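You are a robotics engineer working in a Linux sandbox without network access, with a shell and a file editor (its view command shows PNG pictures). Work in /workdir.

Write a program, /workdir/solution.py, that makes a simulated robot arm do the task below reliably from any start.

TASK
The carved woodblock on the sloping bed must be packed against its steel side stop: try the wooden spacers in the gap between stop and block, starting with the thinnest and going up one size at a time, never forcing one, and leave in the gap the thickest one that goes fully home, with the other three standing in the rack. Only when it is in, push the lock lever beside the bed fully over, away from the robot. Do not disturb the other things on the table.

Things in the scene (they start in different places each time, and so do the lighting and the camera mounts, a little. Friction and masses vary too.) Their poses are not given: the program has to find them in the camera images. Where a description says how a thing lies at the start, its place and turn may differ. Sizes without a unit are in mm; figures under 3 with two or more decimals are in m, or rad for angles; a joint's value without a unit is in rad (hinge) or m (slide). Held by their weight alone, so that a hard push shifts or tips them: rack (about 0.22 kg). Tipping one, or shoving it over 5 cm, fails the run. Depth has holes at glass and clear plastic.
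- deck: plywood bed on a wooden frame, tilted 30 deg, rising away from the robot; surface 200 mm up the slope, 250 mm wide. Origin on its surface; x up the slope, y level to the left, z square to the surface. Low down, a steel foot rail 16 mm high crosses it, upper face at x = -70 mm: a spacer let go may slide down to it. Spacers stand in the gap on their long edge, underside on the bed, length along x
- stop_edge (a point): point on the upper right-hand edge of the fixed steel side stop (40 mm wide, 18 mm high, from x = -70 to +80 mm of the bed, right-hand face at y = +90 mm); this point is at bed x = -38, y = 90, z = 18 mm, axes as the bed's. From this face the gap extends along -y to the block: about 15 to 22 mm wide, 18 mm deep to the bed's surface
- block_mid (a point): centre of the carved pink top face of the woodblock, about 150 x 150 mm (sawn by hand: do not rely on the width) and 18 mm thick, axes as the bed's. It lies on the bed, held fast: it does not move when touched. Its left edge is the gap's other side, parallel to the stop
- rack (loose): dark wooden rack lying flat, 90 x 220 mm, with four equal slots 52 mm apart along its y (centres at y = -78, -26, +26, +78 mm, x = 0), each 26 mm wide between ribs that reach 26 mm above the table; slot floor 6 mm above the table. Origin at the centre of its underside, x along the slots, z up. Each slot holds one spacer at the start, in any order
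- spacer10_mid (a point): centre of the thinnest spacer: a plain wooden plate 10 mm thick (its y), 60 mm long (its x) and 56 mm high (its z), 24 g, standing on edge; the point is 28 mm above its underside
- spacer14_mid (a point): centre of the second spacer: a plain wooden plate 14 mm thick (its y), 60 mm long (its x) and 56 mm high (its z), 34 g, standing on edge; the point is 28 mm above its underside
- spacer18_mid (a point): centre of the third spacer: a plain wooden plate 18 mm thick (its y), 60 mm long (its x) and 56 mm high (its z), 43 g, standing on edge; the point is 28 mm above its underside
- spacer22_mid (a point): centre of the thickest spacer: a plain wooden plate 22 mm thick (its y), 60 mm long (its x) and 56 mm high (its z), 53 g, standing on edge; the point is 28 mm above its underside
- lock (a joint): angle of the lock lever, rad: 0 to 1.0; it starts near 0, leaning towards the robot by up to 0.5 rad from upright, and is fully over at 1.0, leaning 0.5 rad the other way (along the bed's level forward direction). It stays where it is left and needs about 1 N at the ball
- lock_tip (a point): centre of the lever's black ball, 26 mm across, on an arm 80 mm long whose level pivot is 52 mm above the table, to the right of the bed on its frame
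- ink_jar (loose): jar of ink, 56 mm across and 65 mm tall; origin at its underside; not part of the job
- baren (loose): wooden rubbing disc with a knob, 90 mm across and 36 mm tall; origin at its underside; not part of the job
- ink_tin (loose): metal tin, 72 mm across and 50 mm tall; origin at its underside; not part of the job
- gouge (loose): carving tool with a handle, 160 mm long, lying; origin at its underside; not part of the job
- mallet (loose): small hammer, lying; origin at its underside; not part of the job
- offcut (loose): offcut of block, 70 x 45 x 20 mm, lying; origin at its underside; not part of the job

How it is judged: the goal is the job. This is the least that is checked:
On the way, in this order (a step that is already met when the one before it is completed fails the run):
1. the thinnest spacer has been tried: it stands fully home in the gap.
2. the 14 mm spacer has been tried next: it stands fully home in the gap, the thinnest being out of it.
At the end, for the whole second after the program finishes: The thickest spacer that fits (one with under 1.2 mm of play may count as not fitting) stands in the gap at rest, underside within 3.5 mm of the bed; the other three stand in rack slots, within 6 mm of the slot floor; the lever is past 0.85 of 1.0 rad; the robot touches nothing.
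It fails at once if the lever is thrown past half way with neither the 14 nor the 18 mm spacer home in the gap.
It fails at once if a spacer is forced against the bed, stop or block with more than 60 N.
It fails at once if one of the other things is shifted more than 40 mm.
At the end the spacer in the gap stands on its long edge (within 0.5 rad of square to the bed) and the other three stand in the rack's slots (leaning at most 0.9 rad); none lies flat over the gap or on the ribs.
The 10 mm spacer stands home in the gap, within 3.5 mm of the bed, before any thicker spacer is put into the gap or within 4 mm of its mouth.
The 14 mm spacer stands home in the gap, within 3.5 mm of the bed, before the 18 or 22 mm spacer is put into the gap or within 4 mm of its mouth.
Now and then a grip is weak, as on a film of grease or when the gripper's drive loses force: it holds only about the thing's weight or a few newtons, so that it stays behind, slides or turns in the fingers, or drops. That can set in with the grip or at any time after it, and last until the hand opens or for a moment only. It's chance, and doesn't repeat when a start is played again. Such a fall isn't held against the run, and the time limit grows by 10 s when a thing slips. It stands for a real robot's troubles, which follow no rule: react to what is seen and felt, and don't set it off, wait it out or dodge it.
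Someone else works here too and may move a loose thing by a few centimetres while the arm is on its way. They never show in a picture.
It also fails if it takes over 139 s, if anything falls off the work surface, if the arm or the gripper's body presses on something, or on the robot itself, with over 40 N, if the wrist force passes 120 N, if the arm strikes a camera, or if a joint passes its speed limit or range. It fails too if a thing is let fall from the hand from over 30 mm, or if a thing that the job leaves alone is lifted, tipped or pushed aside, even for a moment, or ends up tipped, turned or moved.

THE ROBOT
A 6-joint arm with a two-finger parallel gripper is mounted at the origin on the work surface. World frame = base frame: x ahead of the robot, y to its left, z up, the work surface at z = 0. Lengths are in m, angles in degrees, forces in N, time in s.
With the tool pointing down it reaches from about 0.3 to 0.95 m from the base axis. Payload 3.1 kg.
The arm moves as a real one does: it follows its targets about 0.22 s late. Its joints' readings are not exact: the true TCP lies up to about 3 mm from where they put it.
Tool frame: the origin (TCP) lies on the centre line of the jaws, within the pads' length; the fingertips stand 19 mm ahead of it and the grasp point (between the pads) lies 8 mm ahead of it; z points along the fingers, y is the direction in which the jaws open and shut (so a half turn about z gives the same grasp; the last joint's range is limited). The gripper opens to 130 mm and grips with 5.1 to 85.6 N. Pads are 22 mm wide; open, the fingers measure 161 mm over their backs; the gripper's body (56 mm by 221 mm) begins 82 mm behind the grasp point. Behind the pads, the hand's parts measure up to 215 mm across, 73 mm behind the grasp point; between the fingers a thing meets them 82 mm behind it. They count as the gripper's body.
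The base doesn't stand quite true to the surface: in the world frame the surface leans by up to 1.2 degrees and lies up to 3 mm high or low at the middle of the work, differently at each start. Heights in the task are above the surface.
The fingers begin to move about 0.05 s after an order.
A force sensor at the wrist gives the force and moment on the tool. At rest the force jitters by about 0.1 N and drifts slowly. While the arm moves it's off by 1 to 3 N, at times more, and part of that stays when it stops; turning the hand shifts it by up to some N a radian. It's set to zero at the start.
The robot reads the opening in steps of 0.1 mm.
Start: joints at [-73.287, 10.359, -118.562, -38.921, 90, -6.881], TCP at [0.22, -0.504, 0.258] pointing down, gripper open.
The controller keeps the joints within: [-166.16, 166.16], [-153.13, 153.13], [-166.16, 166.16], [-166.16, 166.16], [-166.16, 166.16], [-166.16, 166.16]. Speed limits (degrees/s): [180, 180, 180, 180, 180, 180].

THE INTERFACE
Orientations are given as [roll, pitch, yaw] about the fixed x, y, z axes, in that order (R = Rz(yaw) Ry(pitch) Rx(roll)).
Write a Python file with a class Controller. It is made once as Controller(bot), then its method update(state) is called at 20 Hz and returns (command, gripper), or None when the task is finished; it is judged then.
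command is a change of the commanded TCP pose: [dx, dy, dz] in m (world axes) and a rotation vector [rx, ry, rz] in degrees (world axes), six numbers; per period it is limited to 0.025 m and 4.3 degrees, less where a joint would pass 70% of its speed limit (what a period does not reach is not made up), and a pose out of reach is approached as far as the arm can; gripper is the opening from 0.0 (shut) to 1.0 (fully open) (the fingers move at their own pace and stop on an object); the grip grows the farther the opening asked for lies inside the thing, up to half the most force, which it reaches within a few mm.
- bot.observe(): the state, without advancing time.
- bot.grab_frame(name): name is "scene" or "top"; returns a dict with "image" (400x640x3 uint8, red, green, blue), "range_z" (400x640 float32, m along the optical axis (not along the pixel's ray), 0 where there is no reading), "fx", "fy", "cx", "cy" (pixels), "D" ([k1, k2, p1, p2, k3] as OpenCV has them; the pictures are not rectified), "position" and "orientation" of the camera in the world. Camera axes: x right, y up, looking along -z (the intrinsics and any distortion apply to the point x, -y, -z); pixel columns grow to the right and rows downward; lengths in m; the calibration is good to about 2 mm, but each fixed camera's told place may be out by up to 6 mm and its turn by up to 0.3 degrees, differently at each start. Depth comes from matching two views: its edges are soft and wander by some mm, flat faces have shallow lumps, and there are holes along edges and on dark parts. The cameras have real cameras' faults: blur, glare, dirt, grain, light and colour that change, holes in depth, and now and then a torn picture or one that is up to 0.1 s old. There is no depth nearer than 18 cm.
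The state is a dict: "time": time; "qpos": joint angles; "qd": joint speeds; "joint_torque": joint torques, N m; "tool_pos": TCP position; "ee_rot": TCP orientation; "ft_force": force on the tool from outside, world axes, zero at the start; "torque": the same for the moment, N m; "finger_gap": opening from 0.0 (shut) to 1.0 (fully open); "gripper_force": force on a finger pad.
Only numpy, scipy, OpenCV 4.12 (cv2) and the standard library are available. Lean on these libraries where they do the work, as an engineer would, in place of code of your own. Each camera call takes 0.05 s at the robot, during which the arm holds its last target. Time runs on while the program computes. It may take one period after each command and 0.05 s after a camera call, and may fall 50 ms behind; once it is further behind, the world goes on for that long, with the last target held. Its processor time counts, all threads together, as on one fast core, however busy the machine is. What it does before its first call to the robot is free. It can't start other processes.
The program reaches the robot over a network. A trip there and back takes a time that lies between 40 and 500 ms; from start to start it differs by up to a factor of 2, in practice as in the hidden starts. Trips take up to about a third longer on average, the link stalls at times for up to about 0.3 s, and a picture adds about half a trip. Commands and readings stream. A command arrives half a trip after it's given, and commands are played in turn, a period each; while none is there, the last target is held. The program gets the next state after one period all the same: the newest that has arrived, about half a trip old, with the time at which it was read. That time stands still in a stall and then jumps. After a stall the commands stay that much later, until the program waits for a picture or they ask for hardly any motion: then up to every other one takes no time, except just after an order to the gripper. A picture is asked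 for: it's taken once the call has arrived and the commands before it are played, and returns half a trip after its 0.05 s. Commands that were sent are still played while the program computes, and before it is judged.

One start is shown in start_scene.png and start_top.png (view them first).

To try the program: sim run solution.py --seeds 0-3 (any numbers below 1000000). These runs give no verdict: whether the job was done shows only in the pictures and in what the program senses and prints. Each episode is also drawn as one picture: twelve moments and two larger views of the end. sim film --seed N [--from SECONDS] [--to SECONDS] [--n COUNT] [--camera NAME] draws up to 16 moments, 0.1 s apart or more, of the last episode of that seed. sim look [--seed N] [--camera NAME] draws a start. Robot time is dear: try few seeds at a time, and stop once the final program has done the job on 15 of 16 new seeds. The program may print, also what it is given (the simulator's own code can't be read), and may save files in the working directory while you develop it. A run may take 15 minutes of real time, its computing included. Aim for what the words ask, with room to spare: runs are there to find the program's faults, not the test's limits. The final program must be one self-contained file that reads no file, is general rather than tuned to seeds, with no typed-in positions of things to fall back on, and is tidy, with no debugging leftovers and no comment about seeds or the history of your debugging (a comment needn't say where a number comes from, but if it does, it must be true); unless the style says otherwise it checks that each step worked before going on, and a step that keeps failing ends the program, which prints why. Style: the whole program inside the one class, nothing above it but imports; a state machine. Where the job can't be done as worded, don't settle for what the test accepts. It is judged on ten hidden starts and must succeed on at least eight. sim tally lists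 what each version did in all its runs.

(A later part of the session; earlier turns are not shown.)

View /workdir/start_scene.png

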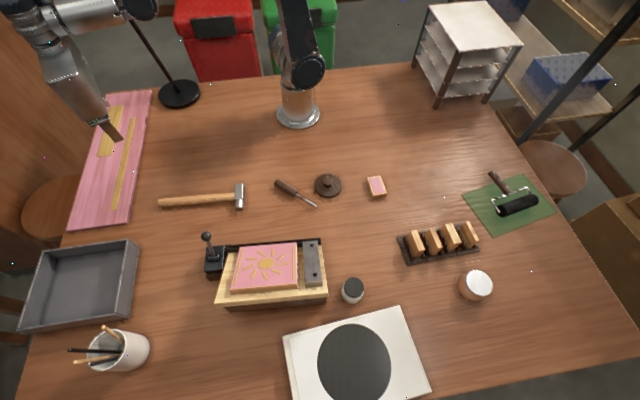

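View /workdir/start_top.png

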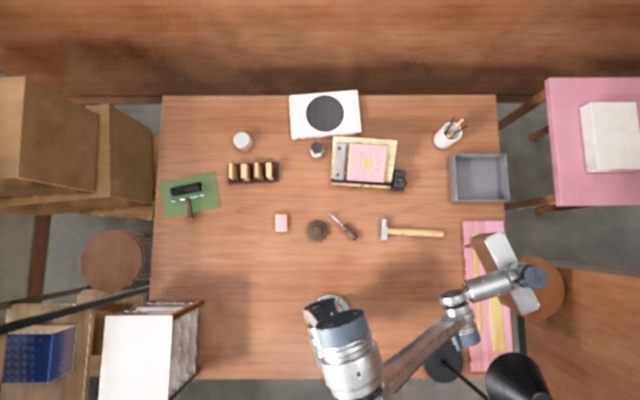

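```bash
cd /workdir; cp data/exp.pkl data/exp2.pkl; python3 - <<'E'
from util import *
log,frames,B,K=pickle.load(open('data/exp2.pkl','rb'))
o=[]
for tag,f,s in frames:
    c=proj(f,s['tool_pos']); o.append(cv2.resize(cv2.getRectSubPix(f['image'],(110,110),tuple(c)),None,fx=4,fy=4,interpolation=cv2.INTER_CUBIC))
    o.append(cv2.resize(cv2.getRectSubPix(cm(cloud(f)[...,2],0,.2),(110,110),tuple(c)),None,fx=4,fy=4,interpolation=cv2.INTER_NEAREST))
save('a.png',np.vstack([np.hstack(o[k::4]) for k in range(3)]))
E
```

View /workdir/a.png

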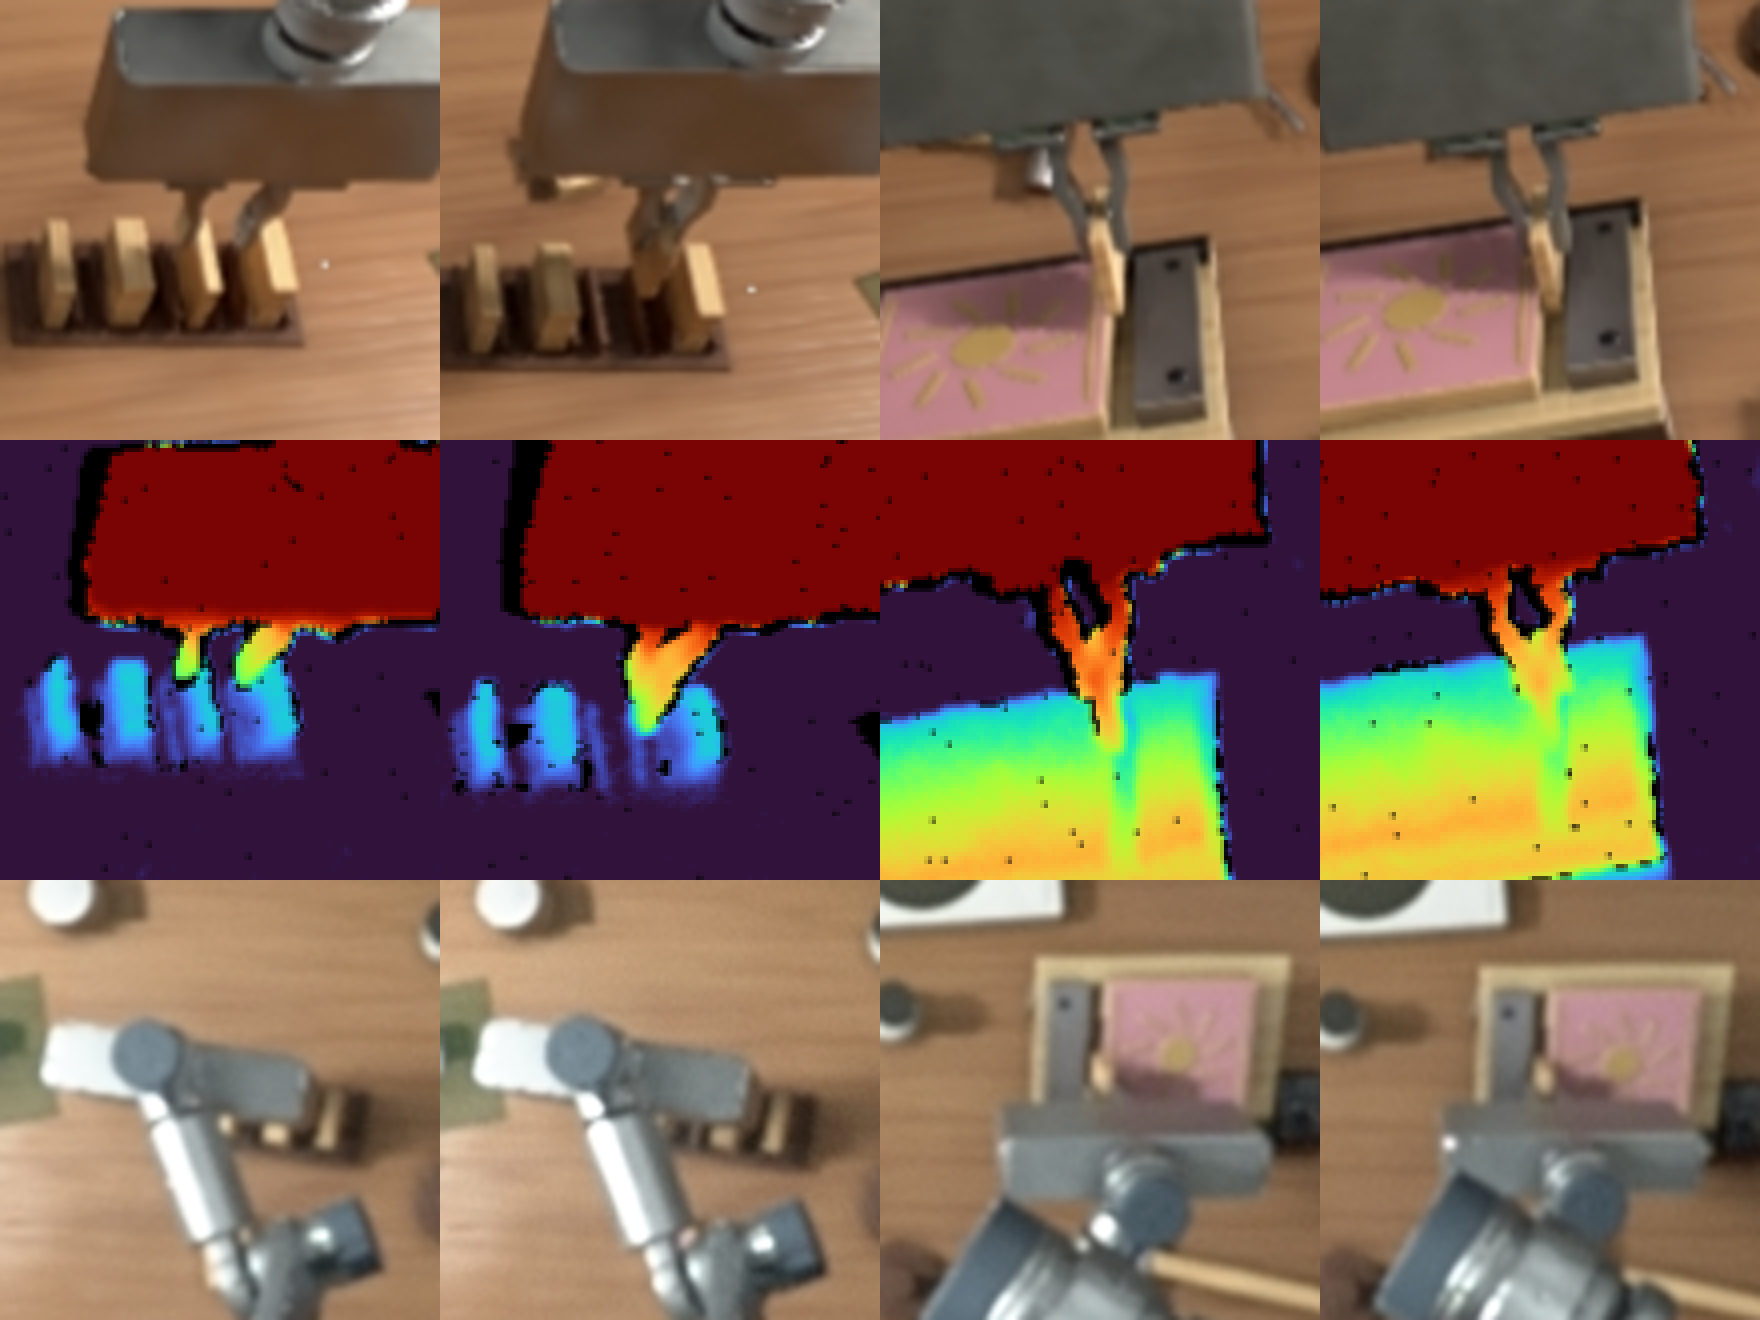

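```bash
cd /workdir; cat > p1.py <<'E'
import cv2
import numpy as np
from scipy import ndimage
from scipy.spatial import cKDTree
from scipy.spatial.transform import Rotation


class Controller:
    """Packs the woodblock with the thickest spacer that fits, then throws the lock lever.

    A state machine: each state is a generator method that yields once per control period
    and returns the name of the next state.

        survey -> choose
        choose -> fetch | offer | put_back | take_out | lock
        offer -> seat -> gauge (first time only) -> stand -> take_out | choose
        lock -> finish
        any state that loses its spacer -> search -> retrieve

    The cameras find things to a few millimetres; the gap is then measured by touch. Readings
    arrive late, so contacts are made either slowly or by a move that ends just past the
    surface. Lengths are in metres and angles in degrees; spacers go by their thickness in mm.
    """

    SIZES = (10, 14, 18, 22)
    LENGTH, HEIGHT = 0.060, 0.056
    SLOT_Y = (-0.078, -0.026, 0.026, 0.078)
    SLOT_FLOOR, RIB_TOP = 0.006, 0.026
    GAP_DEPTH, STOP_Y, SLOPE = 0.018, 0.090, 30.0
    LOW_X, HIGH_X = -0.033, 0.040       # two places along the gap, a spacer's length apart
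    BALL_RADIUS, LEVER_ARM, PIVOT_Z = 0.013, 0.080, 0.052

    PERIOD, TIME_LIMIT = 0.05, 139.0
    STROKE, TIP, PAD = 0.130, 0.019, 0.022
    REACH = 0.047                       # from the TCP to the underside of a held spacer
    SPARE = 0.019                       # opening beyond a spacer's thickness
    CONTACT = 5.0                       # newtons that count as firm contact
    FAST, NEAR, SLOW, CREEP = 0.40, 0.15, 0.05, 0.0035

    # ------------------------------------------------------------------ state machine

    def __init__(self, bot):
        cv2.setNumThreads(1)
        self.bot = bot
        self.states = {state.__name__: state for state in (
            self.survey, self.choose, self.fetch, self.offer, self.seat, self.gauge, self.stand,
            self.take_out, self.put_back, self.search, self.retrieve, self.lock, self.finish)}
        self.state = "survey"
        self.steps = self.survey()
        self.failures = {}
        self.deadline = self.TIME_LIMIT

        self.readings = []              # the latest distinct robot states
        self.target = None              # commanded TCP pose
        self.sent = None                # the same, as of the previous period
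        self.opening = self.STROKE
        self.bias = np.zeros(3)
        self.trip = 0.5
        self.anchored = False

        self.park = None                # start pose, which hides nothing from the cameras
        self.first_views = {}
        self.tables = {}                # work surface in each camera's own calibration
        self.table = None               # carries the scene camera's table coordinates to the arm
        self.bed_seen = None            # x, y, z, yaw in the scene camera's table coordinates
        self.rack_seen = None           # x, y, yaw, likewise
        self.bed = None                 # frame of the bed for the arm
        self.ball = None                # lever ball at the start, in the bed's level frame
        self.gap_y = None               # middle of the gap, in the bed's frame
        self.gap = None                 # its width, once felt
        self.height_known = False

        self.slots = {}                 # size -> its slot
        self.racked = {}                # size -> (x, y) offset in the slot, while it is there
        self.size = None                # the spacer being worked on
        self.held = False
        self.held_width = 0.0
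        self.lost_at = None
        self.station = self.LOW_X
        self.seated = False
        self.in_gap = None              # the spacer left standing in the gap
        self.best = None                # thickest that has gone home
        self.refused = None             # thinnest that has not

    def update(self, state):
        self.record(state)
        if self.target is None:
            self.target = self.park = self.tool()
        self.sent = self.target
        while self.state is not None:
            try:
                next(self.steps)
            except StopIteration as end:
                self.state = end.value
                if self.state is not None:
                    self.steps = self.states[self.state]()
            except RuntimeError as reason:
                print(f"Giving up in state '{self.state}': {reason}")
                self.state = None
            else:
                shift, turn = self.difference(self.sent, self.target)
                return [*shift, *turn], self.opening / self.STROKE
        return None

    def report(self, text):
        print(f"{self.now['time']:6.1f} s  {text}")

    def setback(self, reason, limit=3):
        """Count a failed step; one that keeps failing ends the program."""
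        self.failures[reason] = self.failures.get(reason, 0) + 1
        if self.failures[reason] > limit:
            raise RuntimeError(f"{reason} ({limit + 1} times)")
        self.report(reason)

    # ------------------------------------------------------------------ states

    def survey(self):
        """Find the table, bed, lever, rack and the order of the spacers with both cameras."""
        frames, times = {"scene": [], "top": []}, []
        for name in ("scene", "top", "scene", "top", "scene"):
            frames[name].append(self.grab(name))
            times.append(self.now["time"])
        self.trip = (np.median(np.diff(times)) - self.PERIOD) / 1.5

        beds, racks, balls = [], [], []
        for name in frames:
            view = self.first_views[name] = self.make_view(frames[name])
            table = self.tables[name] = self.find_table(view)
            bed = self.find_bed(view, table)
            rack = self.find_rack(view, table, racks[0][0] if racks else None)
            if bed is None or rack is None:
                self.setback(f"the {name} camera does not show the {'bed' if bed is None else 'rack'}")
                return "survey"
            beds.append(bed)
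            racks.append(rack)
            balls.append(self.find_ball(view, table @ self.pose(*bed[:2], yaw=bed[3])))
        balls = [ball for ball in balls if ball is not None]
        if not balls or np.linalg.norm(beds[0][:3] - beds[1][:3]) > 0.03:
            self.setback("the cameras disagree about the bed" if balls else "the lever is not to be seen")
            return "survey"

        self.ball = np.mean(balls, 0)
        self.bed_seen = beds[0][:4]
        self.bed = self.mean_pose([self.bed_frame(t, *b[:4]) for t, b in zip(self.tables.values(), beds)])
        self.gap_y = self.STOP_Y - np.mean(beds, 0)[4] / 2
        self.rack_seen, spacers = racks[0]
        rack = self.mean_pose([t @ self.flat(*r[0]) for t, r in zip(self.tables.values(), racks)])
        self.table = rack @ np.linalg.inv(self.flat(*self.rack_seen))
        for size, slot in zip(self.SIZES, np.argsort(spacers[:, 1])):
            self.slots[size] = slot
            self.racked[size] = (spacers[slot, 0], 0.0)
        self.report(f"spacers from right to left: {sorted(self.slots, key=self.slots.get)}")
        yield
        return "choose"

    def choose(self):
        """Go up one size at a time until one is refused; the last that went home is the packing."""
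        yield from ()
        wanted = self.next_size()
        if wanted is not None and self.in_gap is not None and self.play(wanted) < 0:
            if self.deadline - self.now["time"] < (32 if self.held else 40):
                self.report(f"no time to offer the {wanted} mm spacer, which is thicker than the gap")
                self.refused, wanted = wanted, None
        if self.held:
            return "offer" if self.size == (wanted or self.best) and (wanted or not self.in_gap) else "put_back"
        if self.in_gap not in (None, self.best):
            self.size = self.in_gap
            return "take_out"
        if wanted is None and self.in_gap is not None:
            return "lock"
        self.size = wanted or self.best
        return "fetch"

    def fetch(self):
        """Take a spacer out of the rack."""
        self.opening = self.size / 1000 + self.SPARE
        yield from self.look_at_rack()
        x, y = self.racked[self.size]
        between = self.HEIGHT + self.TIP - self.REACH - 0.003
        yield from self.travel((self.at_slot(x, y, between + 0.02), self.NEAR),
                               (self.at_slot(x, y, between), self.SLOW))
        yield from self.settle()
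        if self.pressure() > self.CONTACT:
            yield from self.travel((self.at_slot(x, y, 0.07), self.NEAR))
            self.setback("the fingers landed on something in the rack")
            return "fetch"
        yield from self.travel((self.at_slot(x, y, 0), 0.1))
        yield from self.wait(0.2)
        found = yield from self.grip()
        if found != self.size:
            yield from self.release()
            yield from self.travel((self.at_slot(x, y, 0.07), self.NEAR))
            if found not in self.racked:
                self.setback("no firm grip on a spacer in the rack")
                return "search"
            self.setback("the spacer in the fingers is not the size that was seen")
            for record in (self.slots, self.racked):
                record[found], record[self.size] = record[self.size], record[found]
            return "fetch"
        del self.racked[self.size]
        yield from self.travel((self.at_slot(x, y, 0.025), 0.1), (self.at_slot(x, y, 0.09), 0.3))
        return "choose"

    def offer(self):
        """Carry the spacer to the gap and find out, pressing lightly, whether it enters."""
        self.station = self.HIGH_X if self.gap is None or self.in_gap else self.LOW_X
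        mouth = self.GAP_DEPTH
        yield from self.cross_to(self.at_gap(0, mouth + 0.04))
        if self.dropped():
            return "search"
        self.ease_grip()
        yield from self.hover(self.at_gap(0, mouth + 0.006))

        if self.gap is None:
            offsets = (0, -0.004, 0.004, -0.008, 0.008, -0.012, 0.012)
        elif self.play(self.size) > 0.0004:
            offsets = (0, 0.0007, -0.0007, 0.0015, -0.0015)
        else:
            offsets = (0,)
        for y in offsets:
            if y:
                yield from self.travel((self.at_gap(y, mouth + 0.003), self.SLOW))
                yield from self.wait(0.2)
            blocked = yield from self.press_on_bed(y, mouth)
            if not (yield from self.still_held()):
                return "search"
            if not blocked and (self.gap is None or self.play(self.size) > -0.0005):
                self.gap_y += y
                return "seat"
            yield from self.travel((self.at_gap(y, mouth + 0.003), self.SLOW))
        yield from self.withdraw()
        return self.refuse()

    def seat(self):
        """Lower the spacer until it is felt to stand on the bed."""
        start = self.now["time"]
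        self.seated = yield from self.press_on_bed(0, 0)
        if not (yield from self.still_held()):
            return "search"
        rubbing = max(((r["ft_force"] - self.bias) @ self.bed[:3, 2] for r in self.readings
                       if r["time"] > start and self.local(self.bed, r["tool_pos"])[2] > self.REACH + 0.003),
                      default=0)
        if self.gap is not None and self.play(self.size) < 0.0008 and rubbing > 2 * self.CONTACT:
            yield from self.withdraw()
            return self.refuse()
        return "gauge" if self.gap is None and self.seated else "stand"

    def gauge(self):
        """Touch the stop at two places and the block at one: the gap's direction, middle and width."""
        self.opening = 0.0
        lift, half = 0.003, self.size / 2000
        yield from self.travel((self.at_gap(0, lift), self.SLOW))
        high = yield from self.feel_wall(1)
        low = block = None
        if high is not None:
            y = high[1] - self.gap_y - 0.002
            before = self.at_gap(y, lift)
            self.station = self.LOW_X
            yield from self.travel((before, self.SLOW))
            yield from self.travel((self.at_gap(y, lift), 0.12))
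            low = yield from self.feel_wall(1)
        if low is not None:
            yield from self.travel((self.at_gap(low[1] - self.gap_y - 0.004, lift), self.SLOW))
            block = yield from self.feel_wall(-1)
        if self.dropped():
            return "search"
        if block is not None:
            gap = low[1] - block[1] + 2 * half
            skew = np.degrees(np.arctan2(high[1] - low[1], high[0] - low[0]))
        if block is None or not 0.0135 < gap < 0.024 or abs(skew) > 1.5:
            self.setback("the sides of the gap could not be felt", 2)
            yield from self.travel((self.at_gap(0, lift), self.SLOW))
            yield from self.withdraw()
            return "put_back"

        error = low[1] + half - self.STOP_Y
        self.table[:3, 3] += error * self.bed[:3, 1]
        self.bed = self.bed @ self.pose(low[0], low[1] + half, yaw=skew) @ self.pose(-low[0], -self.STOP_Y)
        self.gap, self.gap_y = gap, self.STOP_Y - gap / 2
        self.report(f"the gap is {gap * 1000:.1f} mm wide, {error * 1000:+.1f} mm and {skew:+.2f} deg "
                    "from where it was seen")
        yield from self.travel((self.at_gap(0, lift), self.SLOW))
        self.ease_grip()
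        return "seat"

    def stand(self):
        """Let the spacer stand by itself; it stays if there is no room for the next size."""
        yield from self.travel((self.at_gap(0, 0), self.SLOW))
        yield from self.release()
        if not self.seated:
            self.setback("the spacer was not felt to reach the bed")
            if (yield from self.grip()) != self.size:
                return "search"
            yield from self.hover(self.at_gap(0, 0.006))
            self.ease_grip()
            return "seat"
        self.best = self.size
        self.report(f"the {self.size} mm spacer goes home")
        following = self.next_size()
        if self.in_gap is None and (following is None or self.play(following) < 0.0002):
            self.in_gap = self.size
            yield from self.travel((self.at_gap(0, 0.06), self.NEAR))
            return "choose"
        yield from self.wait(0.3)
        return "take_out"

    def take_out(self):
        """Take a spacer that stands in the gap out again."""
        if self.size == self.in_gap:
            self.in_gap, self.station = None, self.LOW_X
        if np.linalg.norm(self.difference(self.target, self.at_gap(0, 0))[0]) > 0.005:
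            self.opening = self.size / 1000 + self.SPARE + 0.02
            yield from self.cross_to(self.at_gap(0, 0.06))
            yield from self.travel((self.at_gap(0, 0), 0.1))
            yield from self.wait(0.2)
        if (yield from self.grip()) != self.size:
            self.setback("no firm grip on the spacer in the gap")
            return "search"
        yield from self.withdraw()
        return "choose"

    def put_back(self):
        """Stand the spacer in its slot."""
        yield from self.look_at_rack()
        if self.dropped():
            return "search"
        ribs = self.RIB_TOP - self.SLOT_FLOOR
        yield from self.travel((self.at_slot(0, 0, 0.08), self.NEAR))
        self.ease_grip()
        step = max(0.002, (26 - self.size) / 2000)
        for y in step * np.array([0, 1, -1, 2, -2]):
            yield from self.travel((self.at_slot(0, y, ribs + 0.006), self.NEAR),
                                   (self.at_slot(0, y, ribs - 0.002), 0.03))
            yield from self.settle()
            if self.pressure() < self.CONTACT:
                break
            yield from self.travel((self.at_slot(0, y, ribs + 0.006), self.SLOW))
        else:
            self.opening = 0.0
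            yield from self.travel((self.at_slot(0, 0, 0.09), self.NEAR))
            self.setback("the spacer does not enter its slot", 2)
            return "put_back"
        yield from self.travel((self.at_slot(0, y, 0.003), self.SLOW), (self.at_slot(0, y, -0.0007), 0.02))
        yield from self.settle()
        if not (yield from self.still_held()):
            return "search"
        if self.pressure() < 1.5:
            yield from self.creep(self.target[:3, 2], 0.004, self.CREEP)
        yield from self.travel((self.at_slot(0, y, self.height_over(self.at_slot(0, y, 0))), self.SLOW))
        yield from self.release()
        self.racked[self.size] = (0.0, 0.0)
        yield from self.travel((self.at_slot(0, y, 0.055), self.NEAR))
        return "choose"

    def lock(self):
        """Check that the packing is in, then push the lever's ball until its stop is felt."""
        level = self.bed @ self.pose(pitch=self.SLOPE) @ self.pose(z=-self.bed_seen[2])
        height = self.PIVOT_Z + self.LEVER_ARM * np.cos(0.5) - 0.009 + self.TIP
        touch = self.ball[0] - self.BALL_RADIUS - self.PAD / 2
        throw = 2 * self.LEVER_ARM * np.sin(0.5)

        def at(x, z=0.0):
            return level @ self.pose(touch + x, self.ball[1], height + z, roll=180)

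        self.opening = 0.008
        yield from self.cross_to(at(-0.02, 0.06))
        if not any(self.spacer_in_gap(self.look()) is not None for _ in range(3)):
            self.setback("the packing is not seen home in the gap", 2)
            self.size, self.in_gap = self.in_gap, None
            return "search"
        self.tare()
        yield from self.travel((at(-0.02), self.NEAR))
        yield from self.travel((at(throw - 0.018), 0.07))
        stopped = yield from self.creep(level[:3, 0], 0.032, 0.007, self.CONTACT)
        x = self.local(at(0), self.now["tool_pos"])[0]
        yield from self.travel((at(x - 0.02), 0.1), (at(x - 0.03, 0.04), self.NEAR), (at(-0.02, 0.07), 0.25))
        yield from self.wait(0.2)
        seen_level = self.tables["scene"] @ self.pose(*self.bed_seen[:2], yaw=self.bed_seen[3])
        for _ in range(3):
            ball = self.find_ball(self.look(), seen_level, self.ball + (throw / 2, 0, 0))
            if stopped and ball is not None and ball[0] - self.ball[0] > 0.7 * throw:
                self.report(f"the lever is at its stop; its ball moved {(ball[0] - self.ball[0]) * 1000:.0f} mm")
                return "finish"
        self.setback("the lever did not go fully over", 2)
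        return "lock"

    def finish(self):
        yield from self.settle()
        self.report(f"done: the block is packed with the {self.in_gap} mm spacer and locked")

E
cat > p2.py <<'E'
    def search(self):
        """Find a spacer that has left the fingers."""
        self.report(f"lost at {self.lost_at}")
        yield from self.release()
        yield from self.travel((self.target @ self.pose(z=-0.05), self.NEAR))
        yield from self.cross_to(self.park)
        yield from self.settle()
        for n in ("scene", "top") * 2:
            self.grab(n)

    def retrieve(self):
        yield

E
cat > p3.py <<'E'
    # ------------------------------------------------------------------ parts of states

    def next_size(self):
        """The next spacer to try, or None once the trials are over."""
        if self.refused is not None:
            return None
        return next((size for size in self.SIZES if size > (self.best or 0)), None)

    def play(self, size):
        return self.gap - size / 1000

    def refuse(self):
        """The spacer did not go in: it is too thick, unless the gap is known to have room for it."""
        if self.best is None or self.play(self.size) > 0.001:
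            self.setback(f"the {self.size} mm spacer should fit but does not go in", 2)
        else:
            self.refused = self.size
            self.report(f"the {self.size} mm spacer does not go in")
        return "put_back"

    def at_gap(self, y, z):
        """Tool pose with a held spacer y off the middle of the gap and z above the bed."""
        return self.bed @ self.pose(self.station, self.gap_y + y, z + self.REACH, roll=180)

    def at_slot(self, x, y, z):
        """Tool pose with the current spacer (x, y) off the middle of its slot and z above the floor."""
        y += self.SLOT_Y[self.slots[self.size]]
        return self.table @ self.flat(*self.rack_seen) @ self.pose(x, y, self.SLOT_FLOOR + z + self.REACH, roll=180)

    def look_at_rack(self):
        """Stop just short of the slot and look again, since the rack may have been moved."""
        while True:
            yield from self.cross_to(self.at_slot(-0.045, 0, 0.09 if self.held else 0.06))
            if self.dropped():
                return
            if not self.anchored:
                yield from self.anchor()
            before = self.rack_seen
            if not self.track_rack(self.look()):
                self.setback("the rack is not to be seen", 5)
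            elif np.linalg.norm(self.rack_seen[:2] - before[:2]) > 0.008:
                self.setback("the rack has moved", 8)
            else:
                self.tare()
                return

    def hover(self, pose):
        """Come to rest just above a surface and zero the force there."""
        yield from self.travel((pose, 0.1))
        yield from self.settle()
        if self.pressure() > 2 * self.CONTACT:
            yield from self.travel((pose @ self.pose(z=-0.004), self.SLOW))
            yield from self.settle()
        self.tare()

    def press_on_bed(self, y, z):
        """Lower the spacer to just below height z over the bed; True if something stops it."""
        if self.height_known:
            yield from self.travel((self.at_gap(y, z + 0.002), self.SLOW), (self.at_gap(y, z - 0.0015), 0.02))
            yield from self.settle()
            if self.pressure() > self.CONTACT:
                return True
            if z > 0 and self.pressure() < 1.5 and self.gap is not None and self.play(self.size) > 0.001:
                return False
            return (yield from self.creep(-self.bed[:3, 2], 0.002, self.CREEP))
        yield from self.travel((self.at_gap(y, z + 0.004), self.SLOW))
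        if not (yield from self.creep(-self.bed[:3, 2], 0.009 if z > 0 else 0.011, self.CREEP)):
            return False
        error = self.height_over(self.at_gap(y, z))
        if self.gap is None:
            self.bed = self.bed @ self.pose(z=error)
            self.height_known = True
        return True

    def feel_wall(self, side):
        """Move sideways into a wall of the gap; returns the TCP at first touch, in the bed's frame."""
        direction = side * self.bed[:3, 1]
        if not (yield from self.creep(direction, 0.018, 0.006, 2.5)):
            return None
        give = 0.00005 * -(self.force() @ direction)
        return self.local(self.bed, self.now["tool_pos"] - give * direction)

    def withdraw(self):
        self.opening = 0.0
        yield from self.travel((self.at_gap(0, self.GAP_DEPTH + 0.004), 0.06),
                               (self.at_gap(0, self.GAP_DEPTH + 0.045), 0.25))

    # ------------------------------------------------------------------ gripper

    def width(self):
        return self.now["finger_gap"] * self.STROKE

    def close(self):
        """Shut the fingers, afresh if the grip is weak; returns the width held firmly, or None."""
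        was = self.opening
        for _ in range(3):
            self.opening = 0.0
            start = self.now["time"]
            while self.now["time"] - start < 2.0:
                yield
                gaps = [r["finger_gap"] * self.STROKE for r in self.readings[-3:]]
                if gaps[-1] < was - 0.002 and np.ptp(gaps) < 0.00025:
                    break
            if self.width() < 0.004:
                break
            if self.now["gripper_force"] < 15:
                yield from self.wait(0.2)
            if self.now["gripper_force"] > 15:
                self.held, self.held_width, self.lost_at = True, self.width(), None
                return self.held_width
            self.report("the grip is weak: taking hold again")
            yield from self.release(was)
        return None

    def grip(self):
        """Grip a spacer by its faces; returns its size, or None."""
        width = yield from self.close()
        return next((size for size in self.SIZES if width and abs(width * 1000 - size) < 1.5), None)

    def ease_grip(self):
        """Hold lightly, so that the spacer slides in the fingers before it can be forced."""
        self.opening = self.held_width - 0.0002

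    def release(self, opening=None):
        self.opening = opening or max(self.width(), self.size / 1000) + self.SPARE
        self.held = False
        start = self.now["time"]
        while self.width() < self.opening - 0.008:
            if self.now["time"] - start > 2.0:
                self.setback("the fingers do not open fully")
                break
            yield

    def dropped(self):
        return self.held and self.lost_at is not None

    def still_held(self):
        """A light grip cannot tell an empty hand from a weak one; squeezing can."""
        if self.now["gripper_force"] < 3 and not self.dropped():
            eased, self.opening = self.opening, 0.0
            yield from self.wait(self.trip + 0.5)
            self.opening = eased
        return not self.dropped()

    # ------------------------------------------------------------------ arm

    @property
    def now(self):
        return self.readings[-1]

    def record(self, state):
        if not self.readings or state["time"] > self.now["time"]:
            self.readings = self.readings[-200:] + [state]
        if self.held and self.lost_at is None and self.width() < self.held_width - 0.005:
            self.lost_at = self.now["tool_pos"]

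    def tool(self):
        return self.pose(*self.now["tool_pos"], *self.now["ee_rot"])

    def height_over(self, pose):
        """How far the TCP is short of a tool pose, along the fingers."""
        return -self.local(pose, self.now["tool_pos"])[2]

    def tare(self):
        self.bias = np.mean([r["ft_force"] for r in self.readings if r["time"] > self.now["time"] - 0.12], 0)

    def force(self):
        return self.now["ft_force"] - self.bias

    def pressure(self):
        """Force pushing back along the fingers."""
        return -(self.force() @ self.target[:3, 2])

    def wait(self, seconds):
        for _ in range(round(seconds / self.PERIOD)):
            yield

    def settle(self):
        """Wait until the arm has played its commands and rests, at the target or against something."""
        start = self.now["time"]
        while self.now["time"] - start < 2.0:
            yield
            waited = self.now["time"] - start
            still = np.ptp([r["tool_pos"] for r in self.readings[-3:]], axis=0).max() < 0.00025
            miss = np.linalg.norm(self.now["tool_pos"] - self.target[:3, 3])
            if still and waited > self.trip + (0.1 if miss < 0.0006 else 0.35 if miss < 0.003 else 0.7):
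                return

    def anchor(self):
        """Commands are relative, so tie the tracked target to the reading of the arm at rest."""
        yield from self.settle()
        yield from self.wait(0.3)
        self.target = self.sent = self.tool()
        self.anchored = True

    def travel(self, *legs, interrupt=None):
        """Move through (pose, speed) legs with rounded corners; brake early on interrupt()."""
        origin = self.target
        knots, times = [np.zeros(6)], [0.0]
        for pose, speed in legs:
            knots.append(np.concatenate(self.difference(origin, pose)))
            change = knots[-1] - knots[-2]
            times.append(times[-1] + max(np.linalg.norm(change[:3]) / speed, np.linalg.norm(change[3:]) / 65, 1e-3))
        ticks = np.linspace(0, times[-1], int(np.ceil(times[-1] / self.PERIOD)) + 1)[1:]
        path = list(np.stack([np.interp(ticks, times, column) for column in np.transpose(knots)], 1))
        stride = np.abs(np.diff([knots[0]] + path, axis=0)).max(0)
        window = [knots[0]] * int(np.clip(3 + max(stride[:3].max() * 250, stride[3:].max()), 3, 7))
        for _ in range(len(path) + len(window) - 1):
            if interrupt is not None and interrupt():
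                path = []
            window = window[1:] + [path.pop(0) if path else window[-1]]
            mean = np.mean(window, 0)
            self.target = self.pose(*(origin[:3, 3] + mean[:3]))
            self.target[:3, :3] = Rotation.from_rotvec(mean[3:], degrees=True).as_matrix() @ origin[:3, :3]
            yield
            if not path and window[0] is window[-1]:
                return

    def cross_to(self, pose):
        """Go to a pose, over the top of the bed and its spacer unless the way is short."""
        shift = pose[:3, 3] - self.target[:3, 3]
        legs = []
        if np.linalg.norm(shift[:2]) > 0.18:
            turn = self.difference(self.target, pose)[1]
            for share in (0.12, 0.88):
                via = self.pose(*(self.target[:3, 3] + share * shift))
                via[2, 3] = max(via[2, 3], self.bed[2, 3] + 0.12)
                via[:3, :3] = Rotation.from_rotvec(share * turn, degrees=True).as_matrix() @ self.target[:3, :3]
                legs.append((via, self.FAST))
        yield from self.travel(*legs, (pose, 0.3), interrupt=self.dropped)

    def creep(self, direction, distance, speed, threshold=2.5):
        """Move slowly until a force opposes the motion; True if it does."""
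        steps = int(np.ceil(distance / (speed * self.PERIOD)))
        for step in range(steps + round((self.trip + 0.35) / self.PERIOD)):
            if self.dropped():
                return False
            if step < steps:
                self.target = self.pose(*(direction * distance / steps)) @ self.target
            yield
            if step * self.PERIOD > self.trip + 0.1 and -(self.force() @ direction) > threshold:
                return True
        return False

    # ------------------------------------------------------------------ geometry

    @staticmethod
    def pose(x=0.0, y=0.0, z=0.0, roll=0.0, pitch=0.0, yaw=0.0):
        frame = np.eye(4)
        frame[:3, 3] = x, y, z
        if roll or pitch or yaw:
            frame[:3, :3] = Rotation.from_euler("xyz", [roll, pitch, yaw], degrees=True).as_matrix()
        return frame

    def flat(self, x, y, yaw):
        return self.pose(x, y, yaw=yaw)

    def bed_frame(self, table, x, y, z, yaw):
        return table @ self.pose(x, y, z, pitch=-self.SLOPE, yaw=yaw)

    @staticmethod
    def local(frame, points):
        return (points - frame[:3, 3]) @ frame[:3, :3]

    @staticmethod
    def world(frame, points):
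        return points @ frame[:3, :3].T + frame[:3, 3]

    @staticmethod
    def difference(a, b):
        """Shift and rotation vector, in world axes, that lead from pose a to pose b."""
        return b[:3, 3] - a[:3, 3], Rotation.from_matrix(b[:3, :3] @ a[:3, :3].T).as_rotvec(degrees=True)

    @staticmethod
    def mean_pose(frames):
        mean = np.mean(frames, 0)
        mean[:3, :3] = Rotation.from_matrix([frame[:3, :3] for frame in frames]).mean().as_matrix()
        return mean

E
cat > p4.py <<'E'
    # ------------------------------------------------------------------ pictures

    def grab(self, name):
        frame = self.bot.grab_frame(name)
        self.record(self.bot.observe())
        return frame

    def look(self, name="scene"):
        return self.make_view([self.grab(name)])

    def make_view(self, frames):
        """Merge frames of one camera into an image, a depth and a world point per pixel."""
        f = frames[0]
        eye = self.pose(*f["position"], *f["orientation"]) @ self.pose(roll=180)
        K = np.array([[f["fx"], 0, f["cx"]], [0, f["fy"], f["cy"]], [0, 0, 1]])
        D = np.asarray(f["D"], float)
        depths = np.array([g["range_z"] for g in frames])
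        count = (depths > 0).sum(0)
        depth = np.where(count > 0, depths.sum(0) / np.maximum(count, 1), np.nan)
        pixels = np.dstack(np.indices(depth.shape, float)[::-1])
        if D.any():
            rays = cv2.undistortPoints(pixels.reshape(-1, 1, 2), K, D).reshape(pixels.shape)
        else:
            rays = (pixels - K[:2, 2]) / (f["fx"], f["fy"])
        points = self.world(eye, np.dstack([rays * depth[..., None], depth]))
        images = [g["image"] for g in frames]
        image = np.median(images, 0) if len(images) > 2 else np.mean(images, 0)
        return dict(eye=eye, K=K, D=D, image=image.astype(np.float32), depth=depth, points=points)

    def project(self, view, points):
        q = self.local(view["eye"], points)
        if not view["D"].any():
            return q @ view["K"][:2].T / q[..., 2:]
        uv = cv2.projectPoints(q.reshape(-1, 3), np.zeros(3), np.zeros(3), view["K"], view["D"])[0]
        return uv.reshape(*q.shape[:-1], 2)

    def sample(self, view, frame, grid):
        """Colour, and height in the frame, seen along the rays through a grid of the frame's points."""
        uv = self.project(view, self.world(frame, grid)).astype(np.float32)
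        points = cv2.remap(view["points"], uv, None, cv2.INTER_NEAREST)
        return cv2.remap(view["image"], uv, None, cv2.INTER_LINEAR), self.local(frame, points)[..., 2]

    def faces(self, view, boxes):
        """Outlines and labels of the faces that boxes (frame, low, high, material) turn to the camera."""
        quads, labels = [], []
        for frame, low, high, material in boxes:
            eye = self.local(frame, view["eye"][:3, 3])
            for a, b, c in ((0, 1, 2), (1, 2, 0), (2, 0, 1)):
                if low[a] <= eye[a] <= high[a] or low[b] == high[b] or low[c] == high[c]:
                    continue
                quad = np.empty((4, 3))
                quad[:, a] = high[a] if eye[a] > high[a] else low[a]
                quad[:, b] = low[b], high[b], high[b], low[b]
                quad[:, c] = low[c], low[c], high[c], high[c]
                quads.append(self.world(frame, quad))
                labels.append(1 + 3 * material + a)
        return self.project(view, np.array(quads)), labels

    def fit_model(self, view, model, start, steps, spread, rim, rounds=10):
        """Adjust the parameters of a box model until its drawing matches the picture.

        model(parameters) lists boxes from back to front. Each face gets the flat colour that
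        fits best, so no lighting is assumed. steps are the parameters' difference steps, spread
        their prior deviations, and rim the pixels by which the compared area exceeds the model.
        Returns the parameters and the share of the picture's variance left unexplained.
        """
        fine, blur = 4, 1.0
        x, steps = np.array(start, float), np.array(steps, float)
        prior = (steps / np.array(spread)) ** 2
        corners = self.faces(view, model(x))[0].reshape(-1, 2)
        u0, v0 = np.maximum(corners.min(0) - 7, 0).astype(int)
        u1, v1 = np.maximum(corners.max(0) + 8, 0).astype(int)
        if min(view["image"][v0:v1, u0:u1].shape[:2]) < 12:
            return x, 1.0
        seen = cv2.GaussianBlur(view["image"][v0:v1, u0:u1], (0, 0), 0.6)
        h, w = seen.shape[:2]

        def draw(params, palette=None):
            canvas = np.zeros((h * fine, w * fine), np.uint8)
            if palette is not None:
                canvas = cv2.merge([canvas + np.uint8(c) for c in palette[0]])
            quads, labels = self.faces(view, model(params))
            quads = np.rint(((quads - (u0, v0) + 0.5) * fine - 0.5) * 16).astype(np.int32)
            for quad, label in zip(quads, labels):
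                cv2.fillConvexPoly(canvas, quad, int(label) if palette is None else palette[label], shift=4)
            return canvas

        def soften(canvas, more=0.0):
            small = cv2.resize(canvas, (w, h), interpolation=cv2.INTER_AREA)
            return cv2.GaussianBlur(small.astype(np.float32), (0, 0), blur + more)

        for _ in range(rounds):
            labels = draw(x)
            grow = ndimage.binary_dilation if rim > 0 else ndimage.binary_erosion
            used = grow(labels[::fine, ::fine] > 0, iterations=abs(rim))
            kinds = np.flatnonzero(np.bincount(labels.ravel()))
            cover = np.stack([soften(cv2.compare(labels, int(k), cv2.CMP_EQ))[used] for k in kinds], 1) / 255
            pixels = seen[used]
            weight = np.ones(len(pixels))
            for _ in range(3):
                A = cover.T * weight
                colours = np.linalg.solve(A @ cover + 0.05 * np.eye(len(kinds)),
                                          A @ pixels + 0.05 * pixels.mean(0)).clip(0, 255)
                error = pixels - cover @ colours
                squares = (error ** 2).sum(1)
                noise = 4 * (np.median(squares) + 4)
                weight = 1 / (1 + squares / noise)

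            # Smooth residuals are shadows and glare, not misplaced edges.
            shade = np.zeros((h, w, 4), np.float32)
            shade[used] = np.c_[error, np.ones(len(error))] * weight[:, None]
            shade = cv2.GaussianBlur(shade, (0, 0), 3)[used]
            error -= shade[:, :3] / shade[:, 3:]

            palette = np.zeros((256, 3))
            palette[kinds] = colours
            palette = palette.round().tolist()
            drawing = draw(x, palette)
            slopes = [soften(draw(x + d, palette)) - soften(draw(x - d, palette)) for d in np.diag(steps)]
            slopes.append(soften(drawing, 0.1) - soften(drawing, -0.1))
            J = np.stack([slope[used].ravel() / 2 for slope in slopes], 1)
            A = J.T * (np.repeat(weight, 3) / noise)
            move = np.linalg.solve(A @ J + np.diag([*prior, 1]),
                                   A @ error.ravel() - [*(prior * (x - start) / steps), 0])
            x += 1.4 * move[:-1].clip(-3, 3) * steps
            blur = np.clip(blur + 0.1 * move[-1], 0.7, 1.7)
            if abs(move).max() < 0.08:
                break
        return x, squares.mean() / pixels.var(0).sum()

    # ------------------------------------------------------------------ finding things

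    def find_table(self, view):
        """Frame of the work surface as this camera sees it."""
        p = view["points"][::3, ::3].reshape(-1, 3)
        p = p[(p[:, 0] > 0.1) & (np.hypot(p[:, 0], p[:, 1]) < 0.9) & (abs(p[:, 2]) < 0.03)]
        A = np.c_[p[:, :2], np.ones(len(p))]
        keep = np.ones(len(p), bool)
        for band in (0.012, 0.008, 0.005, 0.004, 0.004, 0.004, 0.004):
            c = np.linalg.lstsq(A[keep], p[keep, 2], rcond=None)[0]
            keep = abs(p[:, 2] - A @ c) < band
        return self.pose(z=c[2], roll=np.degrees(c[1]), pitch=-np.degrees(c[0]))

    def bed_boxes(self, view, frame, gap, right):
        """Backdrop, deck (in strips, as they are shaded differently), rail, block and stop."""
        top, stop = self.GAP_DEPTH, self.STOP_Y
        upper = [((-0.070, right, 0), (0.080, stop - gap, top)),
                 ((-0.070, stop, 0), (0.080, stop + 0.040, top))]
        if self.local(frame, view["eye"][:3, 3])[1] < stop:
            upper.reverse()
        parts = [((-0.125, -0.130, 0), (0.100, 0, 0)),
                 ((-0.125, -0.090, 0), (0.100, 0.160, 0)),
                 ((0.060, -0.110, -0.012), (0.125, 0.140, -0.012)),
                 ((-0.100, -0.110, -0.012), (0.100, 0.140, 0)),
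                 ((-0.100, -0.110, 0), (-0.070, 0.140, 0)),
                 ((-0.070, -0.110, 0), (0.080, 0, 0)),
                 ((-0.070, stop, 0), (0.080, 0.140, 0)),
                 ((-0.070, stop - gap, 0), (0.080, stop, 0)),
                 ((-0.084, -0.110, 0), (-0.070, 0.140, 0.016))] + upper
        return [(frame, low, high, material) for material, (low, high) in enumerate(parts)]

    def find_slope(self, view, table):
        """Centre and heading of the largest face that rises away from the robot as the bed does."""
        p = self.local(table, view["points"])
        valid = cv2.blur(np.isfinite(p[..., 0]) * 1.0, (7, 7))
        p = (cv2.blur(np.nan_to_num(p), (7, 7)) / np.maximum(valid, 1e-6)[..., None])[::2, ::2]
        normal = np.cross(np.gradient(p, axis=0), np.gradient(p, axis=1))
        normal /= np.linalg.norm(normal, axis=2, keepdims=True) + 1e-12
        sloping = ((abs(np.degrees(np.arccos(normal[..., 2])) - self.SLOPE) < 10) & (normal[..., 0] < -0.25)
                   & (p[..., 0] > 0.2) & (p[..., 2] > 0.03) & (p[..., 2] < 0.25))
        regions, count = ndimage.label(ndimage.binary_opening(sloping))
        if count == 0:
            return None
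        face = ndimage.binary_fill_holes(regions == 1 + np.argmax(np.bincount(regions.ravel())[1:]))
        face &= valid[::2, ::2] > 0.5
        up = np.median(normal[face], 0)
        return p[face].mean(0), np.degrees(np.arctan2(-up[1], -up[0]))

    def find_bed(self, view, table):
        """The bed's x, y, z and yaw on the table and the rough width of the gap, or None."""
        slope = self.find_slope(view, table)
        if slope is None:
            return None
        cell, half = 0.003, self.GAP_DEPTH / 2
        a, b = np.mgrid[-0.06:0.1:cell, -0.105:0.14:cell]
        raised = (a < 0.08) & (((b > -0.078) & (b < 0.072)) | ((b > 0.09) & (b < 0.13)))
        template = cv2.GaussianBlur(raised.astype(np.float32), (0, 0), 1.2)
        grid = np.stack(np.mgrid[-0.12:0.15:cell, -0.16:0.2:cell, 0:1], -1)[:, :, 0] - (0, 0, half)
        matches = []
        for yaw in slope[1] + np.arange(-8, 8.1, 2):
            frame = self.bed_frame(table, *slope[0], yaw)
            relief = np.nan_to_num(self.sample(view, frame, grid)[1], nan=-half).clip(-0.02, 0.004)
            scores = cv2.matchTemplate(relief.astype(np.float32), template, cv2.TM_CCOEFF_NORMED)
            _, score, _, (j, i) = cv2.minMaxLoc(scores)
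            origin = self.world(frame, grid[i, j] - (a[0, 0], b[0, 0], half))
            matches.append((score, *self.local(table, origin), yaw))
        score, *rough = max(matches)
        if score < 0.5:
            return None

        frame = self.bed_frame(table, *rough)
        q = self.local(frame, view["points"].reshape(-1, 3)) - (0.005, 0, self.GAP_DEPTH)
        lift = np.median(q[(abs(q) < (0.06, 0.06, 0.015)).all(1), 2])

        def place(k):
            return (*self.local(table, self.world(frame, np.array([k[0], k[1], lift]))), k[2])

        k, misfit = self.fit_model(
            view, lambda k: self.bed_boxes(view, self.bed_frame(table, *place(k)), *k[3:]),
            start=[0, 0, rough[3], 0.018, -0.078], steps=[0.0015, 0.001, 0.7, 0.001, 0.001],
            spread=[0.01, 0.01, 5, 0.0004, 0.004], rim=-2)
        return np.array([*place(k), k[3]]) if misfit < 0.5 else None

    def find_ball(self, view, level, near=None):
        """Centre of the lever's ball in the bed's level frame: a small, high lump right of the bed."""
        p = self.local(level, view["points"].reshape(-1, 3))
        p = p[(p[:, 1] < -0.122) & (p[:, 1] > -0.26) & (abs(p[:, 0]) < 0.22)
              & (abs(p[:, 2] - self.PIVOT_Z - self.LEVER_ARM) < 0.024)]
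        if near is None:
            seeds = p[(p[:, 1] > -0.2) & (p[:, 0] < 0.04)]
        else:
            seeds = p[(abs(p[:, :2] - near[:2]) < (0.06, 0.015)).all(1)]
        if len(seeds) < 6:
            return None
        tree = cKDTree(p)
        centre = seeds[np.argmax(tree.query_ball_point(seeds, self.BALL_RADIUS, return_length=True))]
        for _ in range(3):
            centre = p[tree.query_ball_point(centre, 1.4 * self.BALL_RADIUS)].mean(0)
        ray = centre - self.local(level, view["eye"][:3, 3])
        return centre + 0.4 * self.BALL_RADIUS * ray / np.linalg.norm(ray)

    def spacer_in_gap(self, view):
        """Place along the gap of a spacer seen standing home in it, or None."""
        p = self.local(self.bed_frame(self.tables["scene"], *self.bed_seen), view["points"].reshape(-1, 3))
        p = p[(abs(p - (0.005, self.gap_y, 0.065)) < (0.09, 0.008, 0.025)).all(1)]
        if len(p) < 15:
            return None
        top = np.percentile(p[:, 2], 80)
        self.dbg = (len(p), top, np.percentile(p[:, 0], [5, 95]))
        if abs(top - self.HEIGHT) > 0.007:
            return None
        return max(np.percentile(p[:, 0], 95) - self.LENGTH / 2, -0.038)

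    def rack_boxes(self, view, frame, spacers):
        """The rack with the spacers {slot: (x, y offset, thickness)} in it, and the shade at its ends."""
        eye_y = self.local(frame, view["eye"][:3, 3])[1]
        floor, boxes = self.SLOT_FLOOR, []
        for slot, y in enumerate(self.SLOT_Y):
            for rib in (y - 0.016, y + 0.016):
                boxes.append((frame, (-0.035, rib - 0.003, floor), (0.035, rib + 0.003, self.RIB_TOP), 1))
            if slot in spacers:
                dx, dy, t = spacers[slot]
                boxes.append((frame, (dx - self.LENGTH / 2, y + dy - t / 2, floor),
                              (dx + self.LENGTH / 2, y + dy + t / 2, floor + self.HEIGHT), 2 + slot))
        boxes.sort(key=lambda box: -abs((box[1][1] + box[2][1]) / 2 - eye_y))
        return [(frame, (-0.050, -0.122, 0), (0.050, -0.110, 0), 6),
                (frame, (-0.050, 0.110, 0), (0.050, 0.122, 0), 7),
                (frame, (-0.045, -0.110, 0), (0.045, 0.110, floor), 0)] + boxes

    def match_rack(self, view, table, slots, around):
        """Score and rough x, y, yaw of a row of high, light bars, near a given pose or anywhere."""
        cell, top = 0.004, self.SLOT_FLOOR + self.HEIGHT
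        if around is None:
            xs, ys, yaws = (0.2, 0.9), (-0.66, 0.66), np.arange(-42, 43, 7)
        else:
            xs, ys = around[0] + np.array([-0.14, 0.14]), around[1] + np.array([-0.2, 0.2])
            yaws = around[2] + np.arange(-20, 21, 5)
        grid = np.stack(np.mgrid[xs[0]:xs[1]:cell, ys[0]:ys[1]:cell, 0:1], -1)[:, :, 0] + (0, 0, top)
        colour, height = self.sample(view, table, grid)
        height = np.where(height < top + 0.02, height, 0.025).astype(np.float32).clip(0)
        a, b = np.mgrid[-30:31, -30:31] * cell
        matches = []
        for yaw in yaws:
            c, s = np.cos(np.radians(yaw)), np.sin(np.radians(yaw))
            x, y = c * a + s * b, c * b - s * a
            bars = sum((abs(x) < 0.03) * (1.5 - abs(y - self.SLOT_Y[i]) / 0.008).clip(0, 1) for i in slots)
            bars = cv2.GaussianBlur(bars.astype(np.float32), (0, 0), 0.6)
            scores = 1
            for picture, half, noise in ((height, 0.05, 0.008), (colour[..., 1], 0.034, 5.0)):
                mask = ((abs(x) < half) & (abs(y) < half + 0.062)).astype(np.float32)
                mask /= mask.sum()
                pattern = bars - (bars * mask).sum()
                pattern *= mask / np.sqrt((pattern ** 2 * mask).sum())
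                variance = abs(cv2.filter2D(picture ** 2, -1, mask) - cv2.filter2D(picture, -1, mask) ** 2)
                scores = scores * (cv2.filter2D(picture, -1, pattern) / np.sqrt(variance + noise ** 2)).clip(0)
            _, score, _, (j, i) = cv2.minMaxLoc(scores)
            matches.append((score, *grid[i, j, :2], yaw))
        score, *pose = max(matches)
        return score, np.array(pose)

    def find_rack(self, view, table, around):
        """The full rack's (x, y, yaw) and, per slot, its spacer's x offset and thickness; or None."""
        score, rough = self.match_rack(view, table, range(4), around)
        if score < 0.2:
            return None

        def model(k):
            return self.rack_boxes(view, table @ self.flat(*k[:3]),
                                   {slot: (x, 0, t) for slot, (x, t) in enumerate(k[3:].reshape(4, 2))})

        k, misfit = self.fit_model(view, model, start=[*rough] + [0, 0.016] * 4,
                                   steps=[0.001, 0.001, 0.7] + [0.001, 0.0015] * 4,
                                   spread=[0.01, 0.01, 5] + [0.0015, 0.006] * 4, rim=2)
        self.dbg = (score, misfit, k)
        return (k[:3], k[3:].reshape(4, 2)) if misfit < 0.4 else None

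    def track_rack(self, view):
        """Update the rack's pose and the current spacer's place in it; False if it is not seen."""
        table = self.tables["scene"]
        score, rough = self.match_rack(view, table, [self.slots[s] for s in self.racked], self.rack_seen)
        if np.linalg.norm(rough[:2] - self.rack_seen[:2]) < 0.008 and abs(rough[2] - self.rack_seen[2]) < 6:
            starts = [(rough + self.rack_seen) / 2]
        else:
            starts = [rough, self.rack_seen]

        def model(k):
            spacers = {self.slots[size]: (*(k[3:] if size == self.size else offset), size / 1000)
                       for size, offset in self.racked.items()}
            return self.rack_boxes(view, table @ self.flat(*k[:3]), spacers)

        k, misfit = min((self.fit_model(view, model, [*start, *self.racked.get(self.size, (0, 0))],
                                        steps=[0.001, 0.001, 0.7, 0.001, 0.001],
                                        spread=[0.01, 0.01, 5, 0.004, 0.002], rim=2, rounds=8)
                         for start in starts), key=lambda fit: fit[1])
        self.dbg = (score, misfit, (rough - self.rack_seen) * [1e3, 1e3, 1], (k[:3] - self.rack_seen) * [1e3, 1e3, 1], k[3:] * 1e3)
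        if misfit > 0.35:
            return False
        # The first sight, free of the hand's shadow, is the better one unless the rack has moved.
        if (abs(k[:3] - self.rack_seen) > (0.004, 0.002, 1.5)).any():
            self.rack_seen = k[:3]
        if self.size in self.racked and (abs(k[3:] - self.racked[self.size]) > 0.003).any():
            self.racked[self.size] = tuple(k[3:])
        return True
E
cat > dev_tail.py <<'E'

import pickle, traceback
np.set_printoptions(suppress=True, precision=3, linewidth=200, legacy='1.25')
Base = Controller
class Controller(Base):
    def __init__(s, bot):
        super().__init__(bot); s.log=[]; s.frames=[]; s.last=None; s.trace=[]; s.pk=0; s.weak=False
    def grab(s, name):
        f=super().grab(name); s.frames.append((s.state,name,s.now['time'],f,s.size,dict(s.racked))); return f
    def track_rack(s,v):
        r=super().track_rack(v)
        if s.dbg[0]<.25 or s.dbg[1]>.2 or abs(s.dbg[3]).max()>2 or abs(s.dbg[4]).max()>4: print('      [rack %.1f]'%s.now['time'],*[np.round(d,2) for d in s.dbg])
        return r
    def spacer_in_gap(s,v):
        s.dbg=None; r=super().spacer_in_gap(v); print('      [gap]',s.dbg,r); return r
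    def hook(s,r): return r
    def update(s, state):
        try: r=super().update(state)
        except Exception: print(traceback.format_exc()); r=None
        s.log.append((s.state,state,s.target.copy(),s.opening/.13))
        w=s.held and state['gripper_force']<6
        if w and not s.weak: print('      [weak %.1f %s F=%.1f]'%(state['time'],s.state,state['gripper_force']))
        s.weak=w
        s.pk=max(s.pk,np.linalg.norm(state['ft_force']))
        if s.state!=s.last: s.trace.append('(%.0fN) %s@%.1f'%(s.pk,s.state,state['time'])); s.last=s.state; s.pk=0
        if r is None:
            tag='%.4f'%s.frames[0][3]['position'][0]
            print('      ['+tag,'trip %.2f'%s.trip,' '.join(s.trace),']')
            keep={k:v for k,v in s.__dict__.items() if k not in('bot','states','steps','first_views')}
            pickle.dump(keep,open('/workdir/data/r%s.pkl'%tag[2:],'wb'))
            return None
        return s.hook(r)
E
cat > mk.sh <<'E'
cat p1.py p2.py p3.py p4.py > full.py; [ -f p5.py ] && cat p5.py >> full.py; grep -v 'self.dbg' full.py > solution.py; cat full.py dev_tail.py > dev.py
E
sh mk.sh; sim run dev.py --seeds 0-1
```

```text
seed 0: ran (89.39 s, 2.27 s of it while the program computed)
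  peaks (forces smoothed over 0.04 s; joint_speed as a share of its limit): {'wrist_N': 20.48, 'joint_speed': 0.51}
  printed:
       2.0 s  spacers from right to left: [22, 18, 10, 14]
      24.6 s  the gap is 19.5 mm wide, +0.6 mm and +0.34 deg from where it was seen
      26.3 s  the 10 mm spacer goes home
      44.8 s  the 14 mm spacer goes home
          [rack 54.1] 0.44 0.11 [0. 0. 0.] [-0.36  0.92  0.78] [-4.22  0.53]
      63.2 s  the 18 mm spacer goes home
      73.2 s  the 22 mm spacer does not go in
          [gap] (104, 0.05695055300273301, array([-0.069, -0.012])) -0.038
      87.3 s  the lever is at its stop; its ball moved 66 mm
      87.8 s  done: the block is packed with the 18 mm spacer and locked
          [0.8477 trip 0.25 (0N) survey@0.0 (0N) fetch@3.2 (11N) offer@11.0 (10N) seat@17.1 (8N) gauge@18.6 (19N) seat@24.9 (16N) stand@25.8 (17N) take_out@26.6 (7N) put_back@28.0 (13N) fetch@34.5 (11N) offer@39.2 (10N) seat@43.0 (18N) stand@44.2 (18N) take_out@45.1 (6N) put_back@46.4 (12N) fetch@53.0 (12N) offer@57.8 (10N) seat@61.4 (15N) stand@62.6 (15N) fetch@63.8 (12N) offer@69.2 (13N) put_back@73.2 (13N) lock@79.4 (25N) finish@86.8 (7N) None@87.8 ]
seed 1: ran (103.31 s, 2.02 s of it while the program computed)
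  peaks (forces smoothed over 0.04 s; joint_speed as a share of its limit): {'wrist_N': 33.48, 'joint_speed': 0.43}
  printed:
       3.0 s  spacers from right to left: [10, 18, 14, 22]
      28.1 s  the gap is 18.3 mm wide, -4.3 mm and -0.05 deg from where it was seen
      30.5 s  the 10 mm spacer goes home
          [weak 45.5 offer F=5.1]
      51.2 s  the 14 mm spacer goes home
          [rack 61.4] 0.48 0.06 [0. 0. 0.] [-2.65  0.9  -1.17] [ 3.12 -0.58]
      73.0 s  the 18 mm spacer goes home
          [rack 76.3] 0.48 0.06 [0. 0. 0.] [-3.3   0.98 -0.56] [ 0.04 -0.52]
      85.3 s  the 22 mm spacer does not go in
          [rack 87.9] 0.4 0.07 [-4.  0.  0.] [-3.78  1.   -0.63] [0. 0.]
          [gap] (86, 0.053727710930264815, array([-0.067, -0.008])) -0.037980899626618575
     101.1 s  the lever is at its stop; its ball moved 62 mm
     101.6 s  done: the block is packed with the 18 mm spacer and locked
          [0.8626 trip 0.39 (0N) survey@0.0 (0N) fetch@4.2 (7N) offer@12.6 (9N) seat@20.8 (22N) gauge@22.1 (24N) seat@28.4 (19N) stand@29.8 (15N) take_out@30.8 (6N) put_back@32.3 (8N) fetch@39.3 (7N) offer@44.5 (8N) seat@48.8 (37N) stand@50.5 (37N) take_out@51.5 (6N) put_back@53.0 (8N) fetch@60.3 (7N) offer@65.4 (9N) seat@71.0 (32N) stand@72.3 (33N) fetch@73.6 (8N) offer@80.3 (27N) put_back@85.3 (9N) lock@92.8 (22N) finish@100.5 (6N) None@101.6 ]
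seed 0 drawn, picture: /workdir/pics/film_10_0.png
seed 1 drawn, picture: /workdir/pics/film_10_1.png
2 run
```

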